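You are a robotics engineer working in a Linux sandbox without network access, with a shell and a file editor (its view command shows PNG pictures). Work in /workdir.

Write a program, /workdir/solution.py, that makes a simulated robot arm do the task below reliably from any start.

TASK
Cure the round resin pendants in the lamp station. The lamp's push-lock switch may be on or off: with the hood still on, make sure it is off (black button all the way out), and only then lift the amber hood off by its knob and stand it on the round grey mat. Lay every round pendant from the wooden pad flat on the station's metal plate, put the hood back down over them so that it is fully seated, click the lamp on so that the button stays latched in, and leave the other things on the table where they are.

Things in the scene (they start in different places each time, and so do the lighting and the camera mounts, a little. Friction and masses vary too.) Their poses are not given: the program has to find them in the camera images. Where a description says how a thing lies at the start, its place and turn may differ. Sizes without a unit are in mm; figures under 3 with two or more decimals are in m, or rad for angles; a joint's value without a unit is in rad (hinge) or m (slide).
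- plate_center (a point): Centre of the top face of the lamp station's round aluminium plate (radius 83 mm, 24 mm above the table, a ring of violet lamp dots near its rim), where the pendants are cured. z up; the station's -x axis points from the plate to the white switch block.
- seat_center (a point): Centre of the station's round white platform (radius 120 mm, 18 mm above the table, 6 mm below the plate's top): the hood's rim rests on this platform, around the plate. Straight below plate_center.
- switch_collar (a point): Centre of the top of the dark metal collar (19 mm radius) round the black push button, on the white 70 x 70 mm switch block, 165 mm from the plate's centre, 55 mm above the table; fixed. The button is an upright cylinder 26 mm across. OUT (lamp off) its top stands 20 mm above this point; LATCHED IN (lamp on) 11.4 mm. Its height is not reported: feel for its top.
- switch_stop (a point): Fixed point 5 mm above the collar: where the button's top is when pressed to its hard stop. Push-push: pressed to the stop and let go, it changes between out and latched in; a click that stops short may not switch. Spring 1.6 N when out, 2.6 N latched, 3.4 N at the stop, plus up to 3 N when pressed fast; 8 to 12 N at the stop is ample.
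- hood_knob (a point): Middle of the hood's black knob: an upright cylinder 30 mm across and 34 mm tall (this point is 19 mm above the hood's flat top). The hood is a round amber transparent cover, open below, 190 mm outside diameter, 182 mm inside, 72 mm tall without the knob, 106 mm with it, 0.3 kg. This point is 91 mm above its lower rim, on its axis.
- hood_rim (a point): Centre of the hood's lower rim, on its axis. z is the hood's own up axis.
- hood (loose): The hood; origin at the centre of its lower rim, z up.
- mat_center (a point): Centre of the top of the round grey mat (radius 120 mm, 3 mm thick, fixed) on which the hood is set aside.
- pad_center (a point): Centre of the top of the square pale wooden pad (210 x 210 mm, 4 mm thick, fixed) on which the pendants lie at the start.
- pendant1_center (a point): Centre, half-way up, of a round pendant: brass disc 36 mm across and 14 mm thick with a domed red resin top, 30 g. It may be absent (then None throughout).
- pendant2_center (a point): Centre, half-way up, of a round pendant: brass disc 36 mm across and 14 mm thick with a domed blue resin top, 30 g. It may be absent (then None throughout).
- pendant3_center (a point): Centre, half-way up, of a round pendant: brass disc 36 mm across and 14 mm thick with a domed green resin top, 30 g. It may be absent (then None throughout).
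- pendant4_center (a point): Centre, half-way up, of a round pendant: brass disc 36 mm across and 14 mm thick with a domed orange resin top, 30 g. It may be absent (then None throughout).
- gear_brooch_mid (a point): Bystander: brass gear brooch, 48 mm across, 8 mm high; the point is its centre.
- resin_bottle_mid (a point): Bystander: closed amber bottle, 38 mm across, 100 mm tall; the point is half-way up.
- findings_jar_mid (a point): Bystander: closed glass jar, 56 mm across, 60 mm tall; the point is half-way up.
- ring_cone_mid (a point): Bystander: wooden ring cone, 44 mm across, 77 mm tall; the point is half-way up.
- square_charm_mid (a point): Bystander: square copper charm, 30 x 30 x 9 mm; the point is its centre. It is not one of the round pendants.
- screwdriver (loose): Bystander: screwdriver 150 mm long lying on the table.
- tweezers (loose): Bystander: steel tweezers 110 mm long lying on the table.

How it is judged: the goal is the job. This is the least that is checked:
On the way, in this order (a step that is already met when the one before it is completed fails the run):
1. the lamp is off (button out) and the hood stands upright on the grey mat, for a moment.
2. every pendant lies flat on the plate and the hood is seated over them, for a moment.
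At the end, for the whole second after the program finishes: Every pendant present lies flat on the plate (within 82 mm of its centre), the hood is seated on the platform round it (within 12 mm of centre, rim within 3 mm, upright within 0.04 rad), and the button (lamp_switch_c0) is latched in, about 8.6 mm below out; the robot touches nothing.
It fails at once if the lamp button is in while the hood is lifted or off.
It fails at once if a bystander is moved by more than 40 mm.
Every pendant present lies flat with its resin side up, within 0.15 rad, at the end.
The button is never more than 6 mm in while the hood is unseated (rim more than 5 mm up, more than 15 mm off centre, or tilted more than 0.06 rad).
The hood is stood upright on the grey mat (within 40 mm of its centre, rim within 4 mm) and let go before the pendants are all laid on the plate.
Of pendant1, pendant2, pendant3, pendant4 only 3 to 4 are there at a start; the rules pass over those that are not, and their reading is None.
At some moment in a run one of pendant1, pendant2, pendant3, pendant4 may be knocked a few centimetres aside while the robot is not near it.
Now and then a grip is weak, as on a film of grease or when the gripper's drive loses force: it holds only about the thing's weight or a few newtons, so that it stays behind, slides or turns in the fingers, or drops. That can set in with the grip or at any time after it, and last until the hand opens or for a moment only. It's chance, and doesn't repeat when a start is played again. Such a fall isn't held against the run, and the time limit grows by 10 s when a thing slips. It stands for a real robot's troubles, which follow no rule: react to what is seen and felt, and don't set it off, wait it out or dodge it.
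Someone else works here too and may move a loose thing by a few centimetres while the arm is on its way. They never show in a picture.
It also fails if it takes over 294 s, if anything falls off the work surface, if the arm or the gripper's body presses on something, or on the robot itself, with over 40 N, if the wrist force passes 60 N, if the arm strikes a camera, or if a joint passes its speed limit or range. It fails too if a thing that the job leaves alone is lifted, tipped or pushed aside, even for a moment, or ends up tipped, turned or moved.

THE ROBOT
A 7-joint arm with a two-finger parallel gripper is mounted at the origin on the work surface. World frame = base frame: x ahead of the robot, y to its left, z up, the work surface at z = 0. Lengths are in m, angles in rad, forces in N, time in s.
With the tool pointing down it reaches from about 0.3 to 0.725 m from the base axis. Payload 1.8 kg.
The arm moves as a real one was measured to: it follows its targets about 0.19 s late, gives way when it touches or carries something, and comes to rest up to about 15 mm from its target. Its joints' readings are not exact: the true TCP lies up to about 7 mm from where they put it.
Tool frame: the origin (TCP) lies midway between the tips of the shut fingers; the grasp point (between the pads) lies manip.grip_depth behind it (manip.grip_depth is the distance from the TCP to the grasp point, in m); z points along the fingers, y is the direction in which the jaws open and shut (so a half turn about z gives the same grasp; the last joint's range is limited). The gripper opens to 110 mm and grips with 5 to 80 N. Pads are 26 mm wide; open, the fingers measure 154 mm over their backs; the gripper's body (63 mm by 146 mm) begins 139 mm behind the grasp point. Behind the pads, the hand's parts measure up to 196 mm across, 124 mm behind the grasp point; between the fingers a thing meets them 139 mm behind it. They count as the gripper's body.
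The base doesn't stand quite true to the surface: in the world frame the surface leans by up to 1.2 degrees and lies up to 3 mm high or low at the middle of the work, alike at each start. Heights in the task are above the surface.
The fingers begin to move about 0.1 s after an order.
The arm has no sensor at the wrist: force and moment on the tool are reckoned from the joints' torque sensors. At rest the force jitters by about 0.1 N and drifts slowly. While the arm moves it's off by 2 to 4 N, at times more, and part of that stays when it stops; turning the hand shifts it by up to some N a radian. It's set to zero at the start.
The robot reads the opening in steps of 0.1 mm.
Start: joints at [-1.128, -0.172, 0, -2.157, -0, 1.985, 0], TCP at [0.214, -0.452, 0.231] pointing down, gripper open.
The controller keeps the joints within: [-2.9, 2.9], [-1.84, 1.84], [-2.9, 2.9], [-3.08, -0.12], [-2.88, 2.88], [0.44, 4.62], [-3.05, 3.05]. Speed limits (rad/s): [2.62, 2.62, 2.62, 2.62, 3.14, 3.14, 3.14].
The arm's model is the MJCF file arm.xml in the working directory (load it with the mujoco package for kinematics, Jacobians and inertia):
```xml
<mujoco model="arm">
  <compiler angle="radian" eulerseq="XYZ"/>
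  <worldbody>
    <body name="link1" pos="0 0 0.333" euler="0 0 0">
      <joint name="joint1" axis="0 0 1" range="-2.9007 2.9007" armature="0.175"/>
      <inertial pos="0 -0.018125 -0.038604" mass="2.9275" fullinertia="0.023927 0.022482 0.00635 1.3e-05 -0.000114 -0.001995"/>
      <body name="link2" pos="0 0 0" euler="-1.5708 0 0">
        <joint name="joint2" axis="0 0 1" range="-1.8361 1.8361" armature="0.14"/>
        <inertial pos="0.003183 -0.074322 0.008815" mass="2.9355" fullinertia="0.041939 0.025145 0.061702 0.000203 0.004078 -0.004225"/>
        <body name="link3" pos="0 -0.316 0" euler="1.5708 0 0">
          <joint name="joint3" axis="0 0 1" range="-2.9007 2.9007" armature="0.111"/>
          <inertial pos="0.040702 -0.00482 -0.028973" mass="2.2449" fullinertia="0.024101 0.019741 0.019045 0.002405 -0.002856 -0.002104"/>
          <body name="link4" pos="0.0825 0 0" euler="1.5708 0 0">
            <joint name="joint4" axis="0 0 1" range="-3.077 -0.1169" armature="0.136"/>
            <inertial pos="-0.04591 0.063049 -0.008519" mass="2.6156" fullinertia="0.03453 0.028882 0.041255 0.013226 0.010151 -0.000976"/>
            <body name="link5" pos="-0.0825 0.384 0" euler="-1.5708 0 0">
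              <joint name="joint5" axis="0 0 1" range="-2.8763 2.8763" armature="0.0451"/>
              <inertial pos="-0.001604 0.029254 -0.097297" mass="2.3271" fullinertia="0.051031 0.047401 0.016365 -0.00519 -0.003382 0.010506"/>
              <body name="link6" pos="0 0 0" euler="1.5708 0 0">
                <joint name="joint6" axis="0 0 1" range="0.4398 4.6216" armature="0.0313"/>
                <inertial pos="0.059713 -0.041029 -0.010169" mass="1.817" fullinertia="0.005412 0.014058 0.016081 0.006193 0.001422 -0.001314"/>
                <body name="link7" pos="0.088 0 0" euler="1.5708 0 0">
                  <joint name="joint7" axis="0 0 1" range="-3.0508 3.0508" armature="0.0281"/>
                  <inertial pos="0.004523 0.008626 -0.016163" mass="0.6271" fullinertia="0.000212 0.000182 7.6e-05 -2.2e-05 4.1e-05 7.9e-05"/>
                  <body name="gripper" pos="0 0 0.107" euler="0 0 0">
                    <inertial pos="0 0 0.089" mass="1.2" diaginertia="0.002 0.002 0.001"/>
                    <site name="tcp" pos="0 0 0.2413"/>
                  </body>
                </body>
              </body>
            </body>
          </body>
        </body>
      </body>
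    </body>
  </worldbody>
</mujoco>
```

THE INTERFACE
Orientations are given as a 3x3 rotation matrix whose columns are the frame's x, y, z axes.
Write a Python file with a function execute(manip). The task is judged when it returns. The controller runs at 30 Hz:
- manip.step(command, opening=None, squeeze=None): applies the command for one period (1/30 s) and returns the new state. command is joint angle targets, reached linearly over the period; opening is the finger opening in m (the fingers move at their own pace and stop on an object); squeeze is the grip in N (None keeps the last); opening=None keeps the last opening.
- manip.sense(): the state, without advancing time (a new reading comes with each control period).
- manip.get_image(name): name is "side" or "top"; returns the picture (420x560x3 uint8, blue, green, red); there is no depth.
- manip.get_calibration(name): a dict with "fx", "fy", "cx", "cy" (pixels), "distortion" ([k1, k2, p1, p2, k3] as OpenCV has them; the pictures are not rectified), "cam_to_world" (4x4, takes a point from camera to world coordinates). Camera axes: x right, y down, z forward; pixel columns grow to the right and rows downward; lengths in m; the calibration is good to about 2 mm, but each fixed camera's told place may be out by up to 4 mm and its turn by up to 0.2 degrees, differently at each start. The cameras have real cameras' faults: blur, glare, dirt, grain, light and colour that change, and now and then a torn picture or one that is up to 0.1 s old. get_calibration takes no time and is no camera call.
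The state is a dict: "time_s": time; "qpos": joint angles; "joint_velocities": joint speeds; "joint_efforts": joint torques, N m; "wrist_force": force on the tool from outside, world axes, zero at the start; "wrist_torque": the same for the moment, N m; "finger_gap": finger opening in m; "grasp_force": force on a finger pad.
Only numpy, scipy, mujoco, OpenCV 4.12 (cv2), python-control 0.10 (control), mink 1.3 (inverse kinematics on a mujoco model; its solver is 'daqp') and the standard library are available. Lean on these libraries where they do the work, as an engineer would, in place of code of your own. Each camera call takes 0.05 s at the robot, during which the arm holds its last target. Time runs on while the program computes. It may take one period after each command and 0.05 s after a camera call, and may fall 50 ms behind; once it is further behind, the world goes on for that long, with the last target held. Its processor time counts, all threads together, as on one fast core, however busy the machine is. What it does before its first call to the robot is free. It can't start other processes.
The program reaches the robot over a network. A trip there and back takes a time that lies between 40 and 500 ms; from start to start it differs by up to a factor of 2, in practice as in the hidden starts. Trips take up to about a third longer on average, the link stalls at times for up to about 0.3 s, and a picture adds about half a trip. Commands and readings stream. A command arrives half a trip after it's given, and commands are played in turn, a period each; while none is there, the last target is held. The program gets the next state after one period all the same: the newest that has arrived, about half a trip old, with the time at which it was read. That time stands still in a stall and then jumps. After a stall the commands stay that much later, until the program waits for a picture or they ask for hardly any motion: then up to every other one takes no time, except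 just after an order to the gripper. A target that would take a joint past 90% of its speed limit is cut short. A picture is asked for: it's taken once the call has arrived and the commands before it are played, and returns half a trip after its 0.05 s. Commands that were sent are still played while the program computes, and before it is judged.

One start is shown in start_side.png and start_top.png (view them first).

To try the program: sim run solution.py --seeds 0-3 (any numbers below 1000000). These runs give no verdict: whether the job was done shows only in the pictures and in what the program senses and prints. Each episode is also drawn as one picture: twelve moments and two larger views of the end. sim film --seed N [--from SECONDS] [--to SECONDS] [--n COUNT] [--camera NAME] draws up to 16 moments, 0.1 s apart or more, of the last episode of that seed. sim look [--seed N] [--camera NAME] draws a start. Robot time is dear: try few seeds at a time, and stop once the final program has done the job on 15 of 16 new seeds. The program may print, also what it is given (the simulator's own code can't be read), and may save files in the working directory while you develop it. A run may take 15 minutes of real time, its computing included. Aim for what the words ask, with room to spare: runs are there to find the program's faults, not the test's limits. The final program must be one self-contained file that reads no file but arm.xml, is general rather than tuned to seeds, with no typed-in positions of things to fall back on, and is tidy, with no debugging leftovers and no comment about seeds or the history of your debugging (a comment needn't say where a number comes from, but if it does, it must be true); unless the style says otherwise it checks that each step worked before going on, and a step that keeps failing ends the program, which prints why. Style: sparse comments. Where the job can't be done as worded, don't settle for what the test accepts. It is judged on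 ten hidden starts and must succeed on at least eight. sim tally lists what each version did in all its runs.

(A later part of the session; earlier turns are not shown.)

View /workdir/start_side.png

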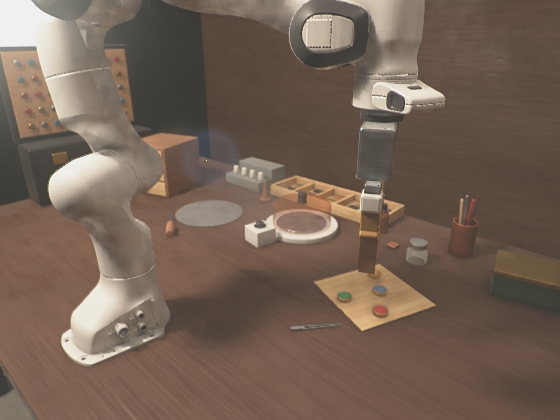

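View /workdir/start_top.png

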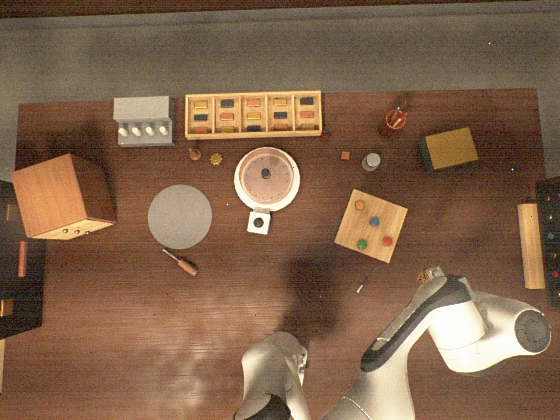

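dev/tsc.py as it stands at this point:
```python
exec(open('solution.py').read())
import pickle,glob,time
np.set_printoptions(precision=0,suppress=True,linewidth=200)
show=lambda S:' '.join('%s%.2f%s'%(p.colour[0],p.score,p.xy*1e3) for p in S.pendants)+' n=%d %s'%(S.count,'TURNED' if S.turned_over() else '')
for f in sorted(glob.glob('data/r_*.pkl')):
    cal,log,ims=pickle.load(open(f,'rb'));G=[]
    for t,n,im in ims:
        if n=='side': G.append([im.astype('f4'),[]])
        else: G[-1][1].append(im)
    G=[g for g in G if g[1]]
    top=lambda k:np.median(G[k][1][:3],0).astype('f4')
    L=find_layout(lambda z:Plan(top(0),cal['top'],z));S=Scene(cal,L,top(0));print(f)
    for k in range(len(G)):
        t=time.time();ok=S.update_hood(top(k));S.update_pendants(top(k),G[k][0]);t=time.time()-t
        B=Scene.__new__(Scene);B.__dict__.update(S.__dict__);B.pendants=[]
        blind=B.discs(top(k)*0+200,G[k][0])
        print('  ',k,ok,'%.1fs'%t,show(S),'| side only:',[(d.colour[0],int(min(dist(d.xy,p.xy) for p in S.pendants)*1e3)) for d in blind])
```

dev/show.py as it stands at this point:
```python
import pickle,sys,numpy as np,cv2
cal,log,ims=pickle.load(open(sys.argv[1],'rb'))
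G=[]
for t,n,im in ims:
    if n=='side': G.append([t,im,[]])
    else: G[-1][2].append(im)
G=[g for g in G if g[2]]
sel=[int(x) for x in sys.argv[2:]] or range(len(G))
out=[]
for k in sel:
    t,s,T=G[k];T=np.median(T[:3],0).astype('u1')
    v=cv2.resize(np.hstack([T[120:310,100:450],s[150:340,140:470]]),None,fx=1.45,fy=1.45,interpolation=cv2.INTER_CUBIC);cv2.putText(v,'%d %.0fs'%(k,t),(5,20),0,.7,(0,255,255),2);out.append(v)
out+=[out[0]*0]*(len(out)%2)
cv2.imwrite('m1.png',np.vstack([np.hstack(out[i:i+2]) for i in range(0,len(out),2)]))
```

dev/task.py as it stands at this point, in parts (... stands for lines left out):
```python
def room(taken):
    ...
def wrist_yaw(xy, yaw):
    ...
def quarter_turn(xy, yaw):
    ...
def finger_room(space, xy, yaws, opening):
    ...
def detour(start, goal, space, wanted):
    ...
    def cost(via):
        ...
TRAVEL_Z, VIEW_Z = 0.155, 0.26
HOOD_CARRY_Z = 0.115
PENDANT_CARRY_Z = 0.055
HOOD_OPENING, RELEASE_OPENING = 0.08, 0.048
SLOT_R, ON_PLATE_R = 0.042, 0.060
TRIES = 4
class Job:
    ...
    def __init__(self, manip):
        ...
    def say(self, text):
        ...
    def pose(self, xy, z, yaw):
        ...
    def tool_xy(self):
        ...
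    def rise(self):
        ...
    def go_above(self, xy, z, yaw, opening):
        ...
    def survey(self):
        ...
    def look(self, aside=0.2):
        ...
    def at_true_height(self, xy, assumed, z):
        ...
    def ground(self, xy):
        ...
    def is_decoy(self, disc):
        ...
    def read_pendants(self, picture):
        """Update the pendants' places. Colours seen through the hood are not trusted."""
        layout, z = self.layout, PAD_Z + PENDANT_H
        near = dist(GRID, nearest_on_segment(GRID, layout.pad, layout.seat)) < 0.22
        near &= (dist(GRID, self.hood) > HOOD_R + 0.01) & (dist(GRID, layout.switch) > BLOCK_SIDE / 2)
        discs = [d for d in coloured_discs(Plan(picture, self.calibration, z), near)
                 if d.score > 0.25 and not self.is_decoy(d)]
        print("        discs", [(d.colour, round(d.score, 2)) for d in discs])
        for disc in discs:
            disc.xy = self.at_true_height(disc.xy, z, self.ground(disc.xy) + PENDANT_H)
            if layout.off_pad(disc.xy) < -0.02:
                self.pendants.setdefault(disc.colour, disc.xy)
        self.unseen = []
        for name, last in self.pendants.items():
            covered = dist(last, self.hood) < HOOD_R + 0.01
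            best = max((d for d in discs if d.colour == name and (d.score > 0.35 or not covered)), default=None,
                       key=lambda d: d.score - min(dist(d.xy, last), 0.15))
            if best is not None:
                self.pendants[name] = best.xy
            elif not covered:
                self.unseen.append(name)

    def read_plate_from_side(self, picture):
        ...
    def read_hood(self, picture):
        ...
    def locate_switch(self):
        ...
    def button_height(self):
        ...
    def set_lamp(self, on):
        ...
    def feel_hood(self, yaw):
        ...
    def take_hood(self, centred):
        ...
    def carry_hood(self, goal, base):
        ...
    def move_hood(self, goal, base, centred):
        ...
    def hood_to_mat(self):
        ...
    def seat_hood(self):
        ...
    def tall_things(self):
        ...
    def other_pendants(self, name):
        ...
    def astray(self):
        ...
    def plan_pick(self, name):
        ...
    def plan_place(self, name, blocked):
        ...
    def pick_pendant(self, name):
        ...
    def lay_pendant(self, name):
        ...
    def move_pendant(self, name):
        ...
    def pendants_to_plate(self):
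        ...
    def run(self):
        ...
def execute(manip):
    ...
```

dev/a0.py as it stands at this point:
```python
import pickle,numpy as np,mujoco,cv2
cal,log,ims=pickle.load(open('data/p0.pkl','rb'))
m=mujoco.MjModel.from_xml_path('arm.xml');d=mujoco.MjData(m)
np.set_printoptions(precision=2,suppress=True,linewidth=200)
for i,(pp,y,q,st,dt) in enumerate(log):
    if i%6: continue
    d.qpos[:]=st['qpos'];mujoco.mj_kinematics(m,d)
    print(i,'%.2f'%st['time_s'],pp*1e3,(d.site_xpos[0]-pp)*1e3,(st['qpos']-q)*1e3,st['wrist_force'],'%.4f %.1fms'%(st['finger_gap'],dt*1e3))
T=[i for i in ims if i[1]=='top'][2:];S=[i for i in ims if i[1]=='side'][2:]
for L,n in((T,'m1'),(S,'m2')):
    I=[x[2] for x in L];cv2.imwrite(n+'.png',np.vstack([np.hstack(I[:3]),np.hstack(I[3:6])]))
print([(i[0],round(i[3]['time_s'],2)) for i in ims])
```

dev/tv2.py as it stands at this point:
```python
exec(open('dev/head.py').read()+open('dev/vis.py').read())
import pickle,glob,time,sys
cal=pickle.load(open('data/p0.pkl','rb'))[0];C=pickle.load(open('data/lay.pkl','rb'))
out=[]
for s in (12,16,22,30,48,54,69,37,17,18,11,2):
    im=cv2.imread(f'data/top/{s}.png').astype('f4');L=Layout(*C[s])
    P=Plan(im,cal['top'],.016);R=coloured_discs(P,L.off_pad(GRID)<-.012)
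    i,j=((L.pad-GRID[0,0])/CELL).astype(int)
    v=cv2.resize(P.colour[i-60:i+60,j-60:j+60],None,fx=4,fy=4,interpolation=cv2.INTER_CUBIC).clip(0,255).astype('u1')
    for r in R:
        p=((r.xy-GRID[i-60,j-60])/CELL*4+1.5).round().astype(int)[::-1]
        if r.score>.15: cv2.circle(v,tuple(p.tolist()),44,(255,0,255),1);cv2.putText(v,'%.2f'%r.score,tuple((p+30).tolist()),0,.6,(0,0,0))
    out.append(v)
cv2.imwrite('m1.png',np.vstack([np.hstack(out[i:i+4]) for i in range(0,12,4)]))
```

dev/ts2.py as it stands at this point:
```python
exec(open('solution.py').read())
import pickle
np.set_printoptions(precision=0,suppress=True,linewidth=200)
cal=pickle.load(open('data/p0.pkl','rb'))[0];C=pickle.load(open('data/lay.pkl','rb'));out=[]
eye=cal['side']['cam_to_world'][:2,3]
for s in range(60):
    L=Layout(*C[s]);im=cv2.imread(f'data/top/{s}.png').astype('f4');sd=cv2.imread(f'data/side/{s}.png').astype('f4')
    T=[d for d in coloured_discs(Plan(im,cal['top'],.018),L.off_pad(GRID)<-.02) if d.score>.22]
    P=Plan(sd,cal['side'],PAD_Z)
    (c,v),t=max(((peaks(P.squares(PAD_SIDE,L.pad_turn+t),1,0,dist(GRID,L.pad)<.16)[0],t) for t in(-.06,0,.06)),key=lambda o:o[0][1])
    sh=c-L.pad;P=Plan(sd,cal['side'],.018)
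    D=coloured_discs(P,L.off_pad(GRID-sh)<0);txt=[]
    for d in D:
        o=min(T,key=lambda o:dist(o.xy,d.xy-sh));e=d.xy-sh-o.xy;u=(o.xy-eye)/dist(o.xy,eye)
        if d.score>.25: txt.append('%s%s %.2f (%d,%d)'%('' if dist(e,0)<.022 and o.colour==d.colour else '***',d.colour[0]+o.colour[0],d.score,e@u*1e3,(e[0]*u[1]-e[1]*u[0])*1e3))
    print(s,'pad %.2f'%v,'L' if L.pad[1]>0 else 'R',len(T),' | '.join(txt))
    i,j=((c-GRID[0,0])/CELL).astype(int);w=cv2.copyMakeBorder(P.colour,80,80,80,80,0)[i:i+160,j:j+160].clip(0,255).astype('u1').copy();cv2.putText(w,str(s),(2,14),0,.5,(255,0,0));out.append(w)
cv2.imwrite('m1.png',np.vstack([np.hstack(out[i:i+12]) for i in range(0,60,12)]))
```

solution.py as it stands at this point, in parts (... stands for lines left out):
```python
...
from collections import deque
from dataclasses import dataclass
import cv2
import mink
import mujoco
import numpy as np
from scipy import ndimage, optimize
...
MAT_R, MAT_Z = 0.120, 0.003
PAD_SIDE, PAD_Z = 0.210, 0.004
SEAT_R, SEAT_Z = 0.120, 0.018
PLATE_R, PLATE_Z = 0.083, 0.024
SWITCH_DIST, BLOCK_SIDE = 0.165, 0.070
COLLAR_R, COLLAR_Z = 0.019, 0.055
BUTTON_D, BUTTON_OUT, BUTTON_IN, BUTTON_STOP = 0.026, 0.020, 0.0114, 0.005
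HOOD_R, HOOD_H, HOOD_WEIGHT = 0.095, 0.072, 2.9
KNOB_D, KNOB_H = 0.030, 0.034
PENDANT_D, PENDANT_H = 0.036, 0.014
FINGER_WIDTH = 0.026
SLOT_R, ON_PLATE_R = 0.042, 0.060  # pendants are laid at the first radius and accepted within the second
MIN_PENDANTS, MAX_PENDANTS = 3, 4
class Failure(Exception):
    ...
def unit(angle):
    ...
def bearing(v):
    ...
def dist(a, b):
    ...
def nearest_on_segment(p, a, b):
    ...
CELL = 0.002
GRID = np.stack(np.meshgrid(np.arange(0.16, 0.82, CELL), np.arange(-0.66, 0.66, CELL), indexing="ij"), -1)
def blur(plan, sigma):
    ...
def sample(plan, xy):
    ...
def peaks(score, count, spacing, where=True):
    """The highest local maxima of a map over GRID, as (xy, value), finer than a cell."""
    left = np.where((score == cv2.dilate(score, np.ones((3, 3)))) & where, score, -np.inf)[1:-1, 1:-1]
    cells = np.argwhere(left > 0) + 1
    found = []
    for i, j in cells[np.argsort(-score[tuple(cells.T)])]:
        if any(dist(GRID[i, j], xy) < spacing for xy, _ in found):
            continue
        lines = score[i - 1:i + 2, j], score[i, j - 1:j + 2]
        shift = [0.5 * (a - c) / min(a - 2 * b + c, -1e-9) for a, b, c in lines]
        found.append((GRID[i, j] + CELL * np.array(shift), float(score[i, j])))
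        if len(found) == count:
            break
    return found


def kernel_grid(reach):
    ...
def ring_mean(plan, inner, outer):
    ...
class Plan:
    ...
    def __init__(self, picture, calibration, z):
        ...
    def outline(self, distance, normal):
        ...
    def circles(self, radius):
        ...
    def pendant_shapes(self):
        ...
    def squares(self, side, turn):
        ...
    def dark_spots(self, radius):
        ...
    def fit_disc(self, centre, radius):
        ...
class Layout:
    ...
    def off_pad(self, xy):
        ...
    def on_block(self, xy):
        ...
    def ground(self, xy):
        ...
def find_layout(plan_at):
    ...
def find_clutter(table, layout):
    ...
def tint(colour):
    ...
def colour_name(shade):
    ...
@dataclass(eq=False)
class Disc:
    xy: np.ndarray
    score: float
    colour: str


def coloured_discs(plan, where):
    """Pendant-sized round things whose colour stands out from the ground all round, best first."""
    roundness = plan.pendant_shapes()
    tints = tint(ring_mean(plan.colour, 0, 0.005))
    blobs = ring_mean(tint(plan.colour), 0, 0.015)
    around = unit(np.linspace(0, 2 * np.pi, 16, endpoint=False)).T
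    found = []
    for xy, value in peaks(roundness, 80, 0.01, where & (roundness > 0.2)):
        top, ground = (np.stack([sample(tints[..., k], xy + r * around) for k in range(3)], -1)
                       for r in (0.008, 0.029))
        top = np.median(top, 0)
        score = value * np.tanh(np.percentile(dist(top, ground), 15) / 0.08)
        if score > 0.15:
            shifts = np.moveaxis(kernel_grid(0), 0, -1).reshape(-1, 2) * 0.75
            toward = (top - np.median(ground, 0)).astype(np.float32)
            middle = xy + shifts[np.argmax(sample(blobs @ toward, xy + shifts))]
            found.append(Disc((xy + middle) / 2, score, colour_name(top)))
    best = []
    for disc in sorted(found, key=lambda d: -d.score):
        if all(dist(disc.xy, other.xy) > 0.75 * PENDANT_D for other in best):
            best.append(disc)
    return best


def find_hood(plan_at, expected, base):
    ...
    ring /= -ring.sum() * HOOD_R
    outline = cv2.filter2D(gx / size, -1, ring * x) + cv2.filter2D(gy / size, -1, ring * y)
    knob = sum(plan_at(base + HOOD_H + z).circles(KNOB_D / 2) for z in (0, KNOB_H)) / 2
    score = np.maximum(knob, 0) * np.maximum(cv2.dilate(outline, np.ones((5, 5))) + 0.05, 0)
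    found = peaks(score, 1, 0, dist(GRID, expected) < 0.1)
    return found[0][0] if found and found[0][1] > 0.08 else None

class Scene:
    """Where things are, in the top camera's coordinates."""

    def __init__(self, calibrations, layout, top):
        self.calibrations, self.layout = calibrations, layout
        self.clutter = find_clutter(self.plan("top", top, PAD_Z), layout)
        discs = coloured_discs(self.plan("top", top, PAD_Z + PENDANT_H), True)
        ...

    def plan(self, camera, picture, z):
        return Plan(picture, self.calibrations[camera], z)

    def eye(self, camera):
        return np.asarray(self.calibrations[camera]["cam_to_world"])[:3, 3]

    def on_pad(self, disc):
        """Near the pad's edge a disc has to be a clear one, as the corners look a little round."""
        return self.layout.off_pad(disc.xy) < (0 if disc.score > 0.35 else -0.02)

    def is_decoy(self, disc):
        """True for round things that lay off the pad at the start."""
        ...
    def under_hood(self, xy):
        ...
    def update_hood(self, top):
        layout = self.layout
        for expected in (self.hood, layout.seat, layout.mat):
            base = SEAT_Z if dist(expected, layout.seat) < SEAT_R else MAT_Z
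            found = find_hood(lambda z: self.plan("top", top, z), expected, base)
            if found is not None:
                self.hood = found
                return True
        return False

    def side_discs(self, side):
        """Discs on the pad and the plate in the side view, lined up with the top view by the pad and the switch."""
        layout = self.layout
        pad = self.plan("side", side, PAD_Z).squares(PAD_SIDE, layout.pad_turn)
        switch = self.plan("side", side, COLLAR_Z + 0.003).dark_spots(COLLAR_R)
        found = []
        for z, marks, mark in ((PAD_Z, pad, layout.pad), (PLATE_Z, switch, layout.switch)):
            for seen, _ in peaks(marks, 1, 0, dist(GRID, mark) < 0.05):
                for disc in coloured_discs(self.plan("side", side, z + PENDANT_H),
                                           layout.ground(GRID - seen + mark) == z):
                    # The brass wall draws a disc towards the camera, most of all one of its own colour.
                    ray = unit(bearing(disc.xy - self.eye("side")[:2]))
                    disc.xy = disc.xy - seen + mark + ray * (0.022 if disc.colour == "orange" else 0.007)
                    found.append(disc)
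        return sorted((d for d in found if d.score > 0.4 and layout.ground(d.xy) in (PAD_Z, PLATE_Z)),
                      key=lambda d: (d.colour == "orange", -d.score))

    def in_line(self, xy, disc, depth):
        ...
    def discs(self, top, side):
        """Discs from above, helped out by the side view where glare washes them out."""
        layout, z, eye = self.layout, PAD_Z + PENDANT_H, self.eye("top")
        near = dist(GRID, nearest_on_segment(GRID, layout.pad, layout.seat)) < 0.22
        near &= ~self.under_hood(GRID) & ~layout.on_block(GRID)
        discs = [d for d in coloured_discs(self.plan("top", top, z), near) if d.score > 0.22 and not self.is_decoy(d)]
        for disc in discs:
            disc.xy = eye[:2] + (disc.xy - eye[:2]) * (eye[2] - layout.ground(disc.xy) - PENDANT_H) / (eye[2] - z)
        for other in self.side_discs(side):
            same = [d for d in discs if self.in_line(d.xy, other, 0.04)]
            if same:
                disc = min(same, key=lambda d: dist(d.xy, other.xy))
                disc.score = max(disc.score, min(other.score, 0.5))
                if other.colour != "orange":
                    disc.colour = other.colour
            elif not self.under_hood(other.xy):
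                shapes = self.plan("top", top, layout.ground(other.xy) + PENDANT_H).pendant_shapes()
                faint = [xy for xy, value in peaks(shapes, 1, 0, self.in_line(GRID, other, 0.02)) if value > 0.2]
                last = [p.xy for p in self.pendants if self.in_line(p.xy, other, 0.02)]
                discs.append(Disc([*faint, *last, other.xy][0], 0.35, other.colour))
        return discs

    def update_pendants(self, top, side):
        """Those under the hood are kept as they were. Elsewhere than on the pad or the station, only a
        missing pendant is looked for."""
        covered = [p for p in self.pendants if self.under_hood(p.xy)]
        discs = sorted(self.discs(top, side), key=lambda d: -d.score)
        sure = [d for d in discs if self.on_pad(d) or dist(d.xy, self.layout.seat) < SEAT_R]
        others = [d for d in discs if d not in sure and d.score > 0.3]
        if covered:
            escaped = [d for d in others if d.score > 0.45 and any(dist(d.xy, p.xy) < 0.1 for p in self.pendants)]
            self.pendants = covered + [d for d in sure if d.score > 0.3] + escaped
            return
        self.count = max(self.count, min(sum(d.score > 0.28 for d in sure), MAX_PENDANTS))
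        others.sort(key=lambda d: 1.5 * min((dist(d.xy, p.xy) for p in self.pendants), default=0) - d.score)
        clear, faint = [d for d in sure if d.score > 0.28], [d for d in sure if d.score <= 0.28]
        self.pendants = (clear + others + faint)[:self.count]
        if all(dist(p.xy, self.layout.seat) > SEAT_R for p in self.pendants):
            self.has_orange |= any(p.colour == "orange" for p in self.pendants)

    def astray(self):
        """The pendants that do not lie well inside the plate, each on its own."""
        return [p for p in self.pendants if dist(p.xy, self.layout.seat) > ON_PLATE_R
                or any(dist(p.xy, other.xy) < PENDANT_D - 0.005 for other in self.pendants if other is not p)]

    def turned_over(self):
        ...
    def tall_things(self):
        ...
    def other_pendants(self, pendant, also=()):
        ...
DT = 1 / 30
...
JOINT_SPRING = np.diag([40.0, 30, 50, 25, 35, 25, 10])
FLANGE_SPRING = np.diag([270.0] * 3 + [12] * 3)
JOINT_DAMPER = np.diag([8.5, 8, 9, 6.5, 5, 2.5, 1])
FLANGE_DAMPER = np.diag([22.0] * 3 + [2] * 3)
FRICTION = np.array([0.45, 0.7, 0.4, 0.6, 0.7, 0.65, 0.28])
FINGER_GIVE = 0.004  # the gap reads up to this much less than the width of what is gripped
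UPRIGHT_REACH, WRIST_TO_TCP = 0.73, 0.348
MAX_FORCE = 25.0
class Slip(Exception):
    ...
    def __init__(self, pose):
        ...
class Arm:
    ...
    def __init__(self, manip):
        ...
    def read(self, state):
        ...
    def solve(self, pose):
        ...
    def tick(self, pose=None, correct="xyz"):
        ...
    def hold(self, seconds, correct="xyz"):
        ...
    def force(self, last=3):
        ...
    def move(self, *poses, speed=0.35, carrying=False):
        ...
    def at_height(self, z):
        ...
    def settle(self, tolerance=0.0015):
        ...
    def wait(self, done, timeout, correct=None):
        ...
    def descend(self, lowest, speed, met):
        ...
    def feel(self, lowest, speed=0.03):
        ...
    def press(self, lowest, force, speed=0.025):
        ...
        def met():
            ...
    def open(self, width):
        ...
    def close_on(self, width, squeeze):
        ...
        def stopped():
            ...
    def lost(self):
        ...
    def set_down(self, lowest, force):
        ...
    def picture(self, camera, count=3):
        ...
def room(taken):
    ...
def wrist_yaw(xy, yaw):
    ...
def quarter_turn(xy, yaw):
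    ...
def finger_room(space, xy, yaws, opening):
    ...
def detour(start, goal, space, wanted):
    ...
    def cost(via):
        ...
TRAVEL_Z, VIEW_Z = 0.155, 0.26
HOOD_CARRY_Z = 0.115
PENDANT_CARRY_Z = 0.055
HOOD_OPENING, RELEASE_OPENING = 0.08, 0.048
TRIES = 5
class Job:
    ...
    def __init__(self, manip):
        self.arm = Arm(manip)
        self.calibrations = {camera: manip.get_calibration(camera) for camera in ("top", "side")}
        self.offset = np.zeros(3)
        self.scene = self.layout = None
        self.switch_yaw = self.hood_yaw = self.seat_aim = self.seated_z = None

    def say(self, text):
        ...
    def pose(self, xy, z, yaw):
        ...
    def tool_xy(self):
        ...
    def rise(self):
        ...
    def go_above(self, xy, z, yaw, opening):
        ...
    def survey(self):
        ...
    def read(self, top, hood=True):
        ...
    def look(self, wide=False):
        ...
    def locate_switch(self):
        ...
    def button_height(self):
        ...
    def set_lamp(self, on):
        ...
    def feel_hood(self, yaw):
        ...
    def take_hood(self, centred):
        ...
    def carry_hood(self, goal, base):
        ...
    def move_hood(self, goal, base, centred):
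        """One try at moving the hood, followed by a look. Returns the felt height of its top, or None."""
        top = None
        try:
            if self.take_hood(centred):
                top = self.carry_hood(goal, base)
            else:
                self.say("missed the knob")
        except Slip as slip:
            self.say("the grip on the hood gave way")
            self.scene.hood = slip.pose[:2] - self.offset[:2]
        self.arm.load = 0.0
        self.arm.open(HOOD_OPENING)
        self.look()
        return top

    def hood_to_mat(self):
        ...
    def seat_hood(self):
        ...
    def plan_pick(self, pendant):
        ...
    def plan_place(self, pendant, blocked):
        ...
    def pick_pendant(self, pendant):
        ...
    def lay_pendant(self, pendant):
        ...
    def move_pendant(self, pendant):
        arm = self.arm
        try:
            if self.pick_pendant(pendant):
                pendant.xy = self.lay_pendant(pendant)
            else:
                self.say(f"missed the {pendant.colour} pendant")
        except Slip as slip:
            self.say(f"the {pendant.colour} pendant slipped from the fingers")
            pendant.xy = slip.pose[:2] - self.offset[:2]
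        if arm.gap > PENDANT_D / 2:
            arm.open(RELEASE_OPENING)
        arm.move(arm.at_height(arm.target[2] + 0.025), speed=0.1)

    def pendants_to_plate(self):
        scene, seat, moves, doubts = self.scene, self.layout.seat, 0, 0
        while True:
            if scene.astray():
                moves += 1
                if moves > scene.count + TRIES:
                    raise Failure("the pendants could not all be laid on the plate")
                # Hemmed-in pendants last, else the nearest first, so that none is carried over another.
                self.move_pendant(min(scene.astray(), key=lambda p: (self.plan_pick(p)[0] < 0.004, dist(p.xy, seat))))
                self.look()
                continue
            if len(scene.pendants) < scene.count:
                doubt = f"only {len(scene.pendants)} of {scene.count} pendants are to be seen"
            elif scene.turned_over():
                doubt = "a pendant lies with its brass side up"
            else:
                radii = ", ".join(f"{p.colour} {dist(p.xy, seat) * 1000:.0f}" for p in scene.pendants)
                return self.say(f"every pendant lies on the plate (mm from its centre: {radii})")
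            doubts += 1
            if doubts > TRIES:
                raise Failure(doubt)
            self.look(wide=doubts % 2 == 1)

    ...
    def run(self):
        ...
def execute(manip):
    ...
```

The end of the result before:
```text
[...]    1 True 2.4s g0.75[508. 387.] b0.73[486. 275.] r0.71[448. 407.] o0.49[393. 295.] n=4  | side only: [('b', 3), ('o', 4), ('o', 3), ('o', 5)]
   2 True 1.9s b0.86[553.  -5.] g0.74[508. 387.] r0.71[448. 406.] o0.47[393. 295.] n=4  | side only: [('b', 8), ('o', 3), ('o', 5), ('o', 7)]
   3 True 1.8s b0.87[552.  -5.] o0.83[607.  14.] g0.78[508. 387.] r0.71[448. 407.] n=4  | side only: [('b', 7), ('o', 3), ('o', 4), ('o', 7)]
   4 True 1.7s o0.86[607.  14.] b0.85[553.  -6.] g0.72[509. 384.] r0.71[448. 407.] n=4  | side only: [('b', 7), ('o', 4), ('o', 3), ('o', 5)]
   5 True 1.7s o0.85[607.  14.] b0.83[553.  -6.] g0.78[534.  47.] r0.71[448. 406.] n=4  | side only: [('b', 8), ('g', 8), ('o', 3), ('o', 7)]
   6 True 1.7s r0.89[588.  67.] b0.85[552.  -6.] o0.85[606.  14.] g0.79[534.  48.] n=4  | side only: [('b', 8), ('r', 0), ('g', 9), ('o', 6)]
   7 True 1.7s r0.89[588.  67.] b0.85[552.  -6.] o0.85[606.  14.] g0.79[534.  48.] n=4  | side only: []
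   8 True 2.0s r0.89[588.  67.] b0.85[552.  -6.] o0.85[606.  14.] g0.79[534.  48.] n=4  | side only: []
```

```bash
cd /workdir; python3 - <<'E'
def sub(a,b,n=1):
    global s
    assert s.count(a)==n,(a,s.count(a));s=s.replace(a,b)
s=open('solution.py').read()
sub("for expected in (self.hood, layout.seat, layout.mat):","for expected in (self.hood, layout.seat, layout.mat, (layout.seat + layout.mat) / 2):")
sub('''    def on_pad(self, disc):''','''    def along_sight(self, camera, xy, z, new_z):
        """Where the line of sight through xy at height z passes new_z."""
        eye = self.eye(camera)
        return eye[:2] + (xy - eye[:2]) * (eye[2] - new_z) / (eye[2] - z)

    def on_pad(self, disc):''')
sub("eye[:2] + (disc.xy - eye[:2]) * (eye[2] - layout.ground(disc.xy) - PENDANT_H) / (eye[2] - z)",'self.along_sight("top", disc.xy, z, layout.ground(disc.xy) + PENDANT_H)')
sub('layout, z, eye = self.layout, PAD_Z + PENDANT_H, self.eye("top")','layout, z = self.layout, PAD_Z + PENDANT_H')
sub('''            for seen, _ in peaks(marks, 1, 0, dist(GRID, mark) < 0.05):
                for disc in coloured_discs(self.plan("side", side, z + PENDANT_H),
                                           layout.ground(GRID - seen + mark) == z):
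''','''            for seen, _ in peaks(marks, 1, 0, dist(GRID, mark) < 0.05):
                cells = GRID - seen + mark
                where = layout.ground(cells) == z
                for xy, low, high in posts:
                    ends = (self.along_sight("side", xy, h, z + PENDANT_H) for h in (low, high))
                    where &= dist(cells, nearest_on_segment(cells, *ends)) > 0.02
                for disc in coloured_discs(self.plan("side", side, z + PENDANT_H), where):
''')
sub('''        found = []
        for z, marks, mark''','''        posts = (layout.switch, COLLAR_Z, COLLAR_Z + BUTTON_OUT), (self.hood, HOOD_H, SEAT_Z + HOOD_H + KNOB_H)
        found = []
        for z, marks, mark''')
sub('''                discs.append(Disc([*faint, *last, other.xy][0], 0.35, other.colour))''','''                score = CLEAR if layout.ground(other.xy) == PAD_Z else FAINT
                discs.append(Disc([*faint, *last, other.xy][0], score, other.colour))''')
sub("if d.score > 0.22 and not","if d.score > FAINT and not")
sub("class Scene:",'''# Disc scores. A faint disc may stand in for a missing pendant; only a clear one adds to their number.
FAINT, CLEAR = 0.22, 0.28


class Scene:''')
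i=s.index('        """Those under the hood are kept');j=s.index("    def astray")
s=s[:i]+'''        """Those under the hood are kept as they were. Off the pad and the station, only missing ones are sought."""
        last = [p.xy for p in self.pendants] or [self.layout.pad]
        covered = [p for p in self.pendants if self.under_hood(p.xy)]
        discs = sorted(self.discs(top, side), key=lambda d: 1.5 * min(dist(d.xy, last).min(), 0.15) - d.score)
        placed = [d for d in discs if self.on_pad(d) or dist(d.xy, self.layout.seat) < SEAT_R]
        clear, faint = [d for d in placed if d.score >= CLEAR], [d for d in placed if d.score < CLEAR]
        others = [d for d in discs if d not in placed and d.score >= CLEAR]
        if covered:
            self.pendants = covered + clear + [d for d in others if d.score > 0.45 and dist(d.xy, last).min() < 0.1]
            return
        self.count = max(self.count, min(len(clear), MAX_PENDANTS))
        self.pendants = (clear + others + faint)[:self.count]
        untouched = all(dist(p.xy, self.layout.seat) > SEAT_R for p in self.pendants)
        self.has_orange |= any(p.colour == "orange" and (untouched or self.on_pad(p)) for p in self.pendants)

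'''+s[j:]
open('solution.py','w').write(s)
E
awk 'length>120{print FILENAME": "FNR}' solution.py
cat > dev/tsd.py <<'E'
exec(open('solution.py').read().replace("dist(GRID, mark) < 0.05","dist(GRID, mark) < 0.15"))
import pickle,glob,time
np.set_printoptions(precision=0,suppress=True,linewidth=200)
cal=pickle.load(open('data/p0.pkl','rb'))[0];C=pickle.load(open('data/lay.pkl','rb'))
for s in [1001,*range(60)]:
    im=cv2.imread(f'data/top/{s}.png').astype('f4');sd=cv2.imread(f'data/side/{s}.png').astype('f4')
    L=Layout(*C[s]) if s in C else find_layout(lambda z:Plan(im,cal['top'],z))
    T=[d for d in coloured_discs(Plan(im,cal['top'],.018),L.off_pad(GRID)<-.02) if d.score>.25]
    S=Scene(cal,L,im);ok=S.update_hood(im);S.update_pendants(im,sd)
    if not ok or s>100 or sorted(d.colour for d in T)!=sorted(p.colour for p in S.pendants): print(s,ok,S.pendants,T)
print('checked')
E
python3 dev/tsd.py & python3 dev/tsc.py | cut -d'|' -f1 | grep -c "n=[34] $" ; python3 dev/tsc.py | grep -c "n="; wait
```

```text
1001 True [Disc(xy=array([ 0., -0.]), score=np.float32(0.51524484), colour='orange'), Disc(xy=array([ 0., -0.]), score=0.5, colour='green'), Disc(xy=array([ 0., -0.]), score=0.28, colour='blue')] [Disc(xy=array([ 0., -0.]), score=np.float32(0.51524484), colour='orange'), Disc(xy=array([ 0., -0.]), score=np.float32(0.39470115), colour='orange')]
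checked
0
52
```

```bash
cd /workdir; (python3 dev/tsc.py > data/tsc.txt; grep -c TURNED data/tsc.txt; grep -o "n=[0-9]" data/tsc.txt | uniq -c; grep -c False data/tsc.txt) & sim run solution.py --seeds 1001 2>&1 | tee data/f2.txt; wait; cp $(grep -o '/workdir/pics/film.*png' data/f2.txt) m1.png
```

View /workdir/m1.png

```text
seed 1001: ran (121.22 s, 15.12 s of it while the program computed)
  peaks (forces smoothed over 0.04 s; joint_speed as a share of its limit): {'wrist_N': 13.27, 'joint_speed': 0.5}; upsets: ['pendant3 knocked at 61.5 s']
  printed:
       0.0 s  pendants seen: orange, green, blue
      18.1 s  switch felt [4.  0.7 0.5] mm from where it was seen
      21.2 s  button top 10.6 mm above the collar
      24.8 s  button top 19.5 mm above the collar
      25.4 s  lamp is off
      44.3 s  hood stands on the mat, 5 mm from its centre
     117.8 s  stopped: a pendant lies with its brass side up
seed 1001 drawn, picture: /workdir/pics/film_15_1001.png
1 run
0
     17 n=3
     12 n=4
     14 n=3
      9 n=4
0
```

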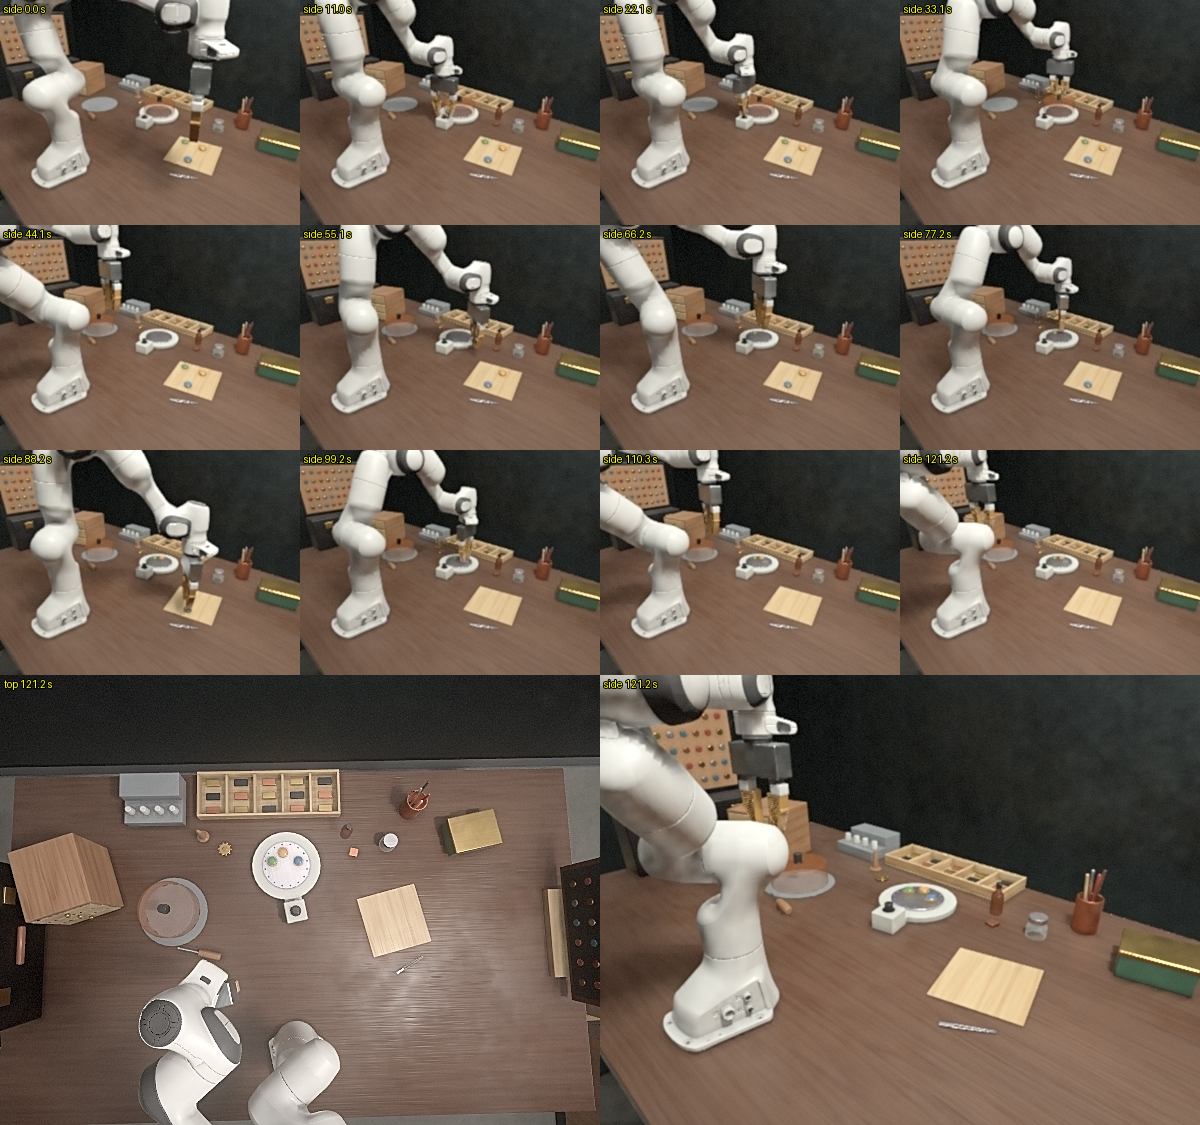

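```bash
cd /workdir; python3 - <<'E'
def sub(a,b,n=1):
    global s
    assert s.count(a)==n,(a,s.count(a));s=s.replace(a,b)
s=open('solution.py').read()
sub('''def coloured_discs(plan, where):
    """Pendant-sized round things whose colour stands out from the ground all round, best first."""''','''def coloured_discs(plan, where, brass_handicap=0.0):
    """Pendant-sized round things whose colour stands out from the ground all round; of overlapping ones, the best."""''')
sub('for disc in sorted(found, key=lambda d: -d.score):','for disc in sorted(found, key=lambda d: brass_handicap * (d.colour == "orange") - d.score):')
sub('z + PENDANT_H), where):','z + PENDANT_H), where, brass_handicap=0.25):')
sub("if d.score > 0.4 and layout.ground(d.xy) in","if d.score > CLEAR and layout.ground(d.xy) in")
sub("            elif not self.under_hood(other.xy):","            elif other.score > 0.4 and not self.under_hood(other.xy):")
sub("elif scene.turned_over():","elif self.had_fall and scene.turned_over():")
sub("self.seat_aim = self.seated_z = None\n","self.seat_aim = self.seated_z = None\n        self.had_fall = False\n")
sub("            pendant.xy = slip.pose[:2] - self.offset[:2]\n","            pendant.xy, self.had_fall = slip.pose[:2] - self.offset[:2], True\n")
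sub("            self.scene.hood = slip.pose[:2] - self.offset[:2]\n","            self.scene.hood, self.had_fall = slip.pose[:2] - self.offset[:2], True\n")
sub('"a pendant lies with its brass side up"','"since a fall, a pendant seems to lie with its brass side up"')
open('solution.py','w').write(s)
E
awk 'length>120{print FILENAME": "FNR}' solution.py; cat solution.py dev/rec.py > dev/recorded.py; python3 dev/tsd.py | cut -c1-200 & sim run dev/recorded.py --seeds 1001 2>&1 | tee data/f3.txt; wait; python3 dev/show.py $(grep -o 'data/r_.*pkl' data/f3.txt); python3 dev/tsc.py > data/tsc.txt;  grep -c TURNED data/tsc.txt; grep -A7 $(grep -o 'data/r_.*pkl' data/f3.txt) data/tsc.txt
```

View /workdir/m1.png

```text
1001 True [Disc(xy=array([ 0., -0.]), score=np.float32(0.51524484), colour='orange'), Disc(xy=array([ 0., -0.]), score=0.5, colour='green'), Disc(xy=array([ 0., -0.]), score=0.28, colour='blue')] [Dis
checked
seed 1001: ran (140.46 s, 10.57 s of it while the program computed)
  peaks (forces smoothed over 0.04 s; joint_speed as a share of its limit): {'wrist_N': 11.75, 'joint_speed': 0.48}; upsets: ['pendant3 knocked at 58.9 s']
  printed:
    data/r_367144.pkl
       0.0 s  pendants seen: orange, green, blue
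      14.9 s  switch felt [ 4.1 -0.1  0.5] mm from where it was seen
      17.9 s  button top 10.5 mm above the collar
      21.4 s  button top 19.3 mm above the collar
      22.1 s  lamp is off
      40.7 s  hood stands on the mat, 5 mm from its centre
      97.9 s  every pendant lies on the plate (mm from its centre: orange 43, green 51, blue 43)
     123.6 s  hood is 1.6 mm off centre and 0.2 mm above its seat
     130.0 s  button top 19.5 mm above the collar
     134.4 s  button top 10.5 mm above the collar
     135.1 s  lamp is on
     136.8 s  done
seed 1001 drawn, picture: /workdir/pics/film_16_1001.png
1 run
0
data/r_367144.pkl
   0 True 1.8s o0.52[ 464. -355.] g0.50[ 453. -265.] b0.28[ 343. -356.] n=3  | side only: [('b', 3), ('g', 5), ('o', 8)]
   1 True 2.2s o0.56[ 464. -354.] g0.53[ 453. -266.] b0.50[ 344. -357.] n=3  | side only: [('b', 3), ('g', 4), ('o', 9)]
   2 True 1.5s o0.56[ 464. -354.] b0.28[ 343. -356.] g0.48[618.  70.] n=3  | side only: [('b', 3), ('g', 1), ('o', 9)]
   3 True 1.6s o0.59[648.  31.] g0.48[618.  69.] b0.28[ 343. -356.] n=3  | side only: [('b', 3), ('g', 2), ('o', 15)]
   4 True 1.9s o0.75[648.  31.] g0.68[618.  69.] b0.33[617. -22.] n=3  | side only: [('b', 11), ('g', 2), ('o', 15)]
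   5 True 1.8s o0.75[648.  31.] g0.68[618.  69.] b0.33[617. -22.] n=3  | side only: []
   6 True 1.7s o0.75[648.  31.] g0.68[618.  69.] b0.33[617. -22.] n=3  | side only: []
```

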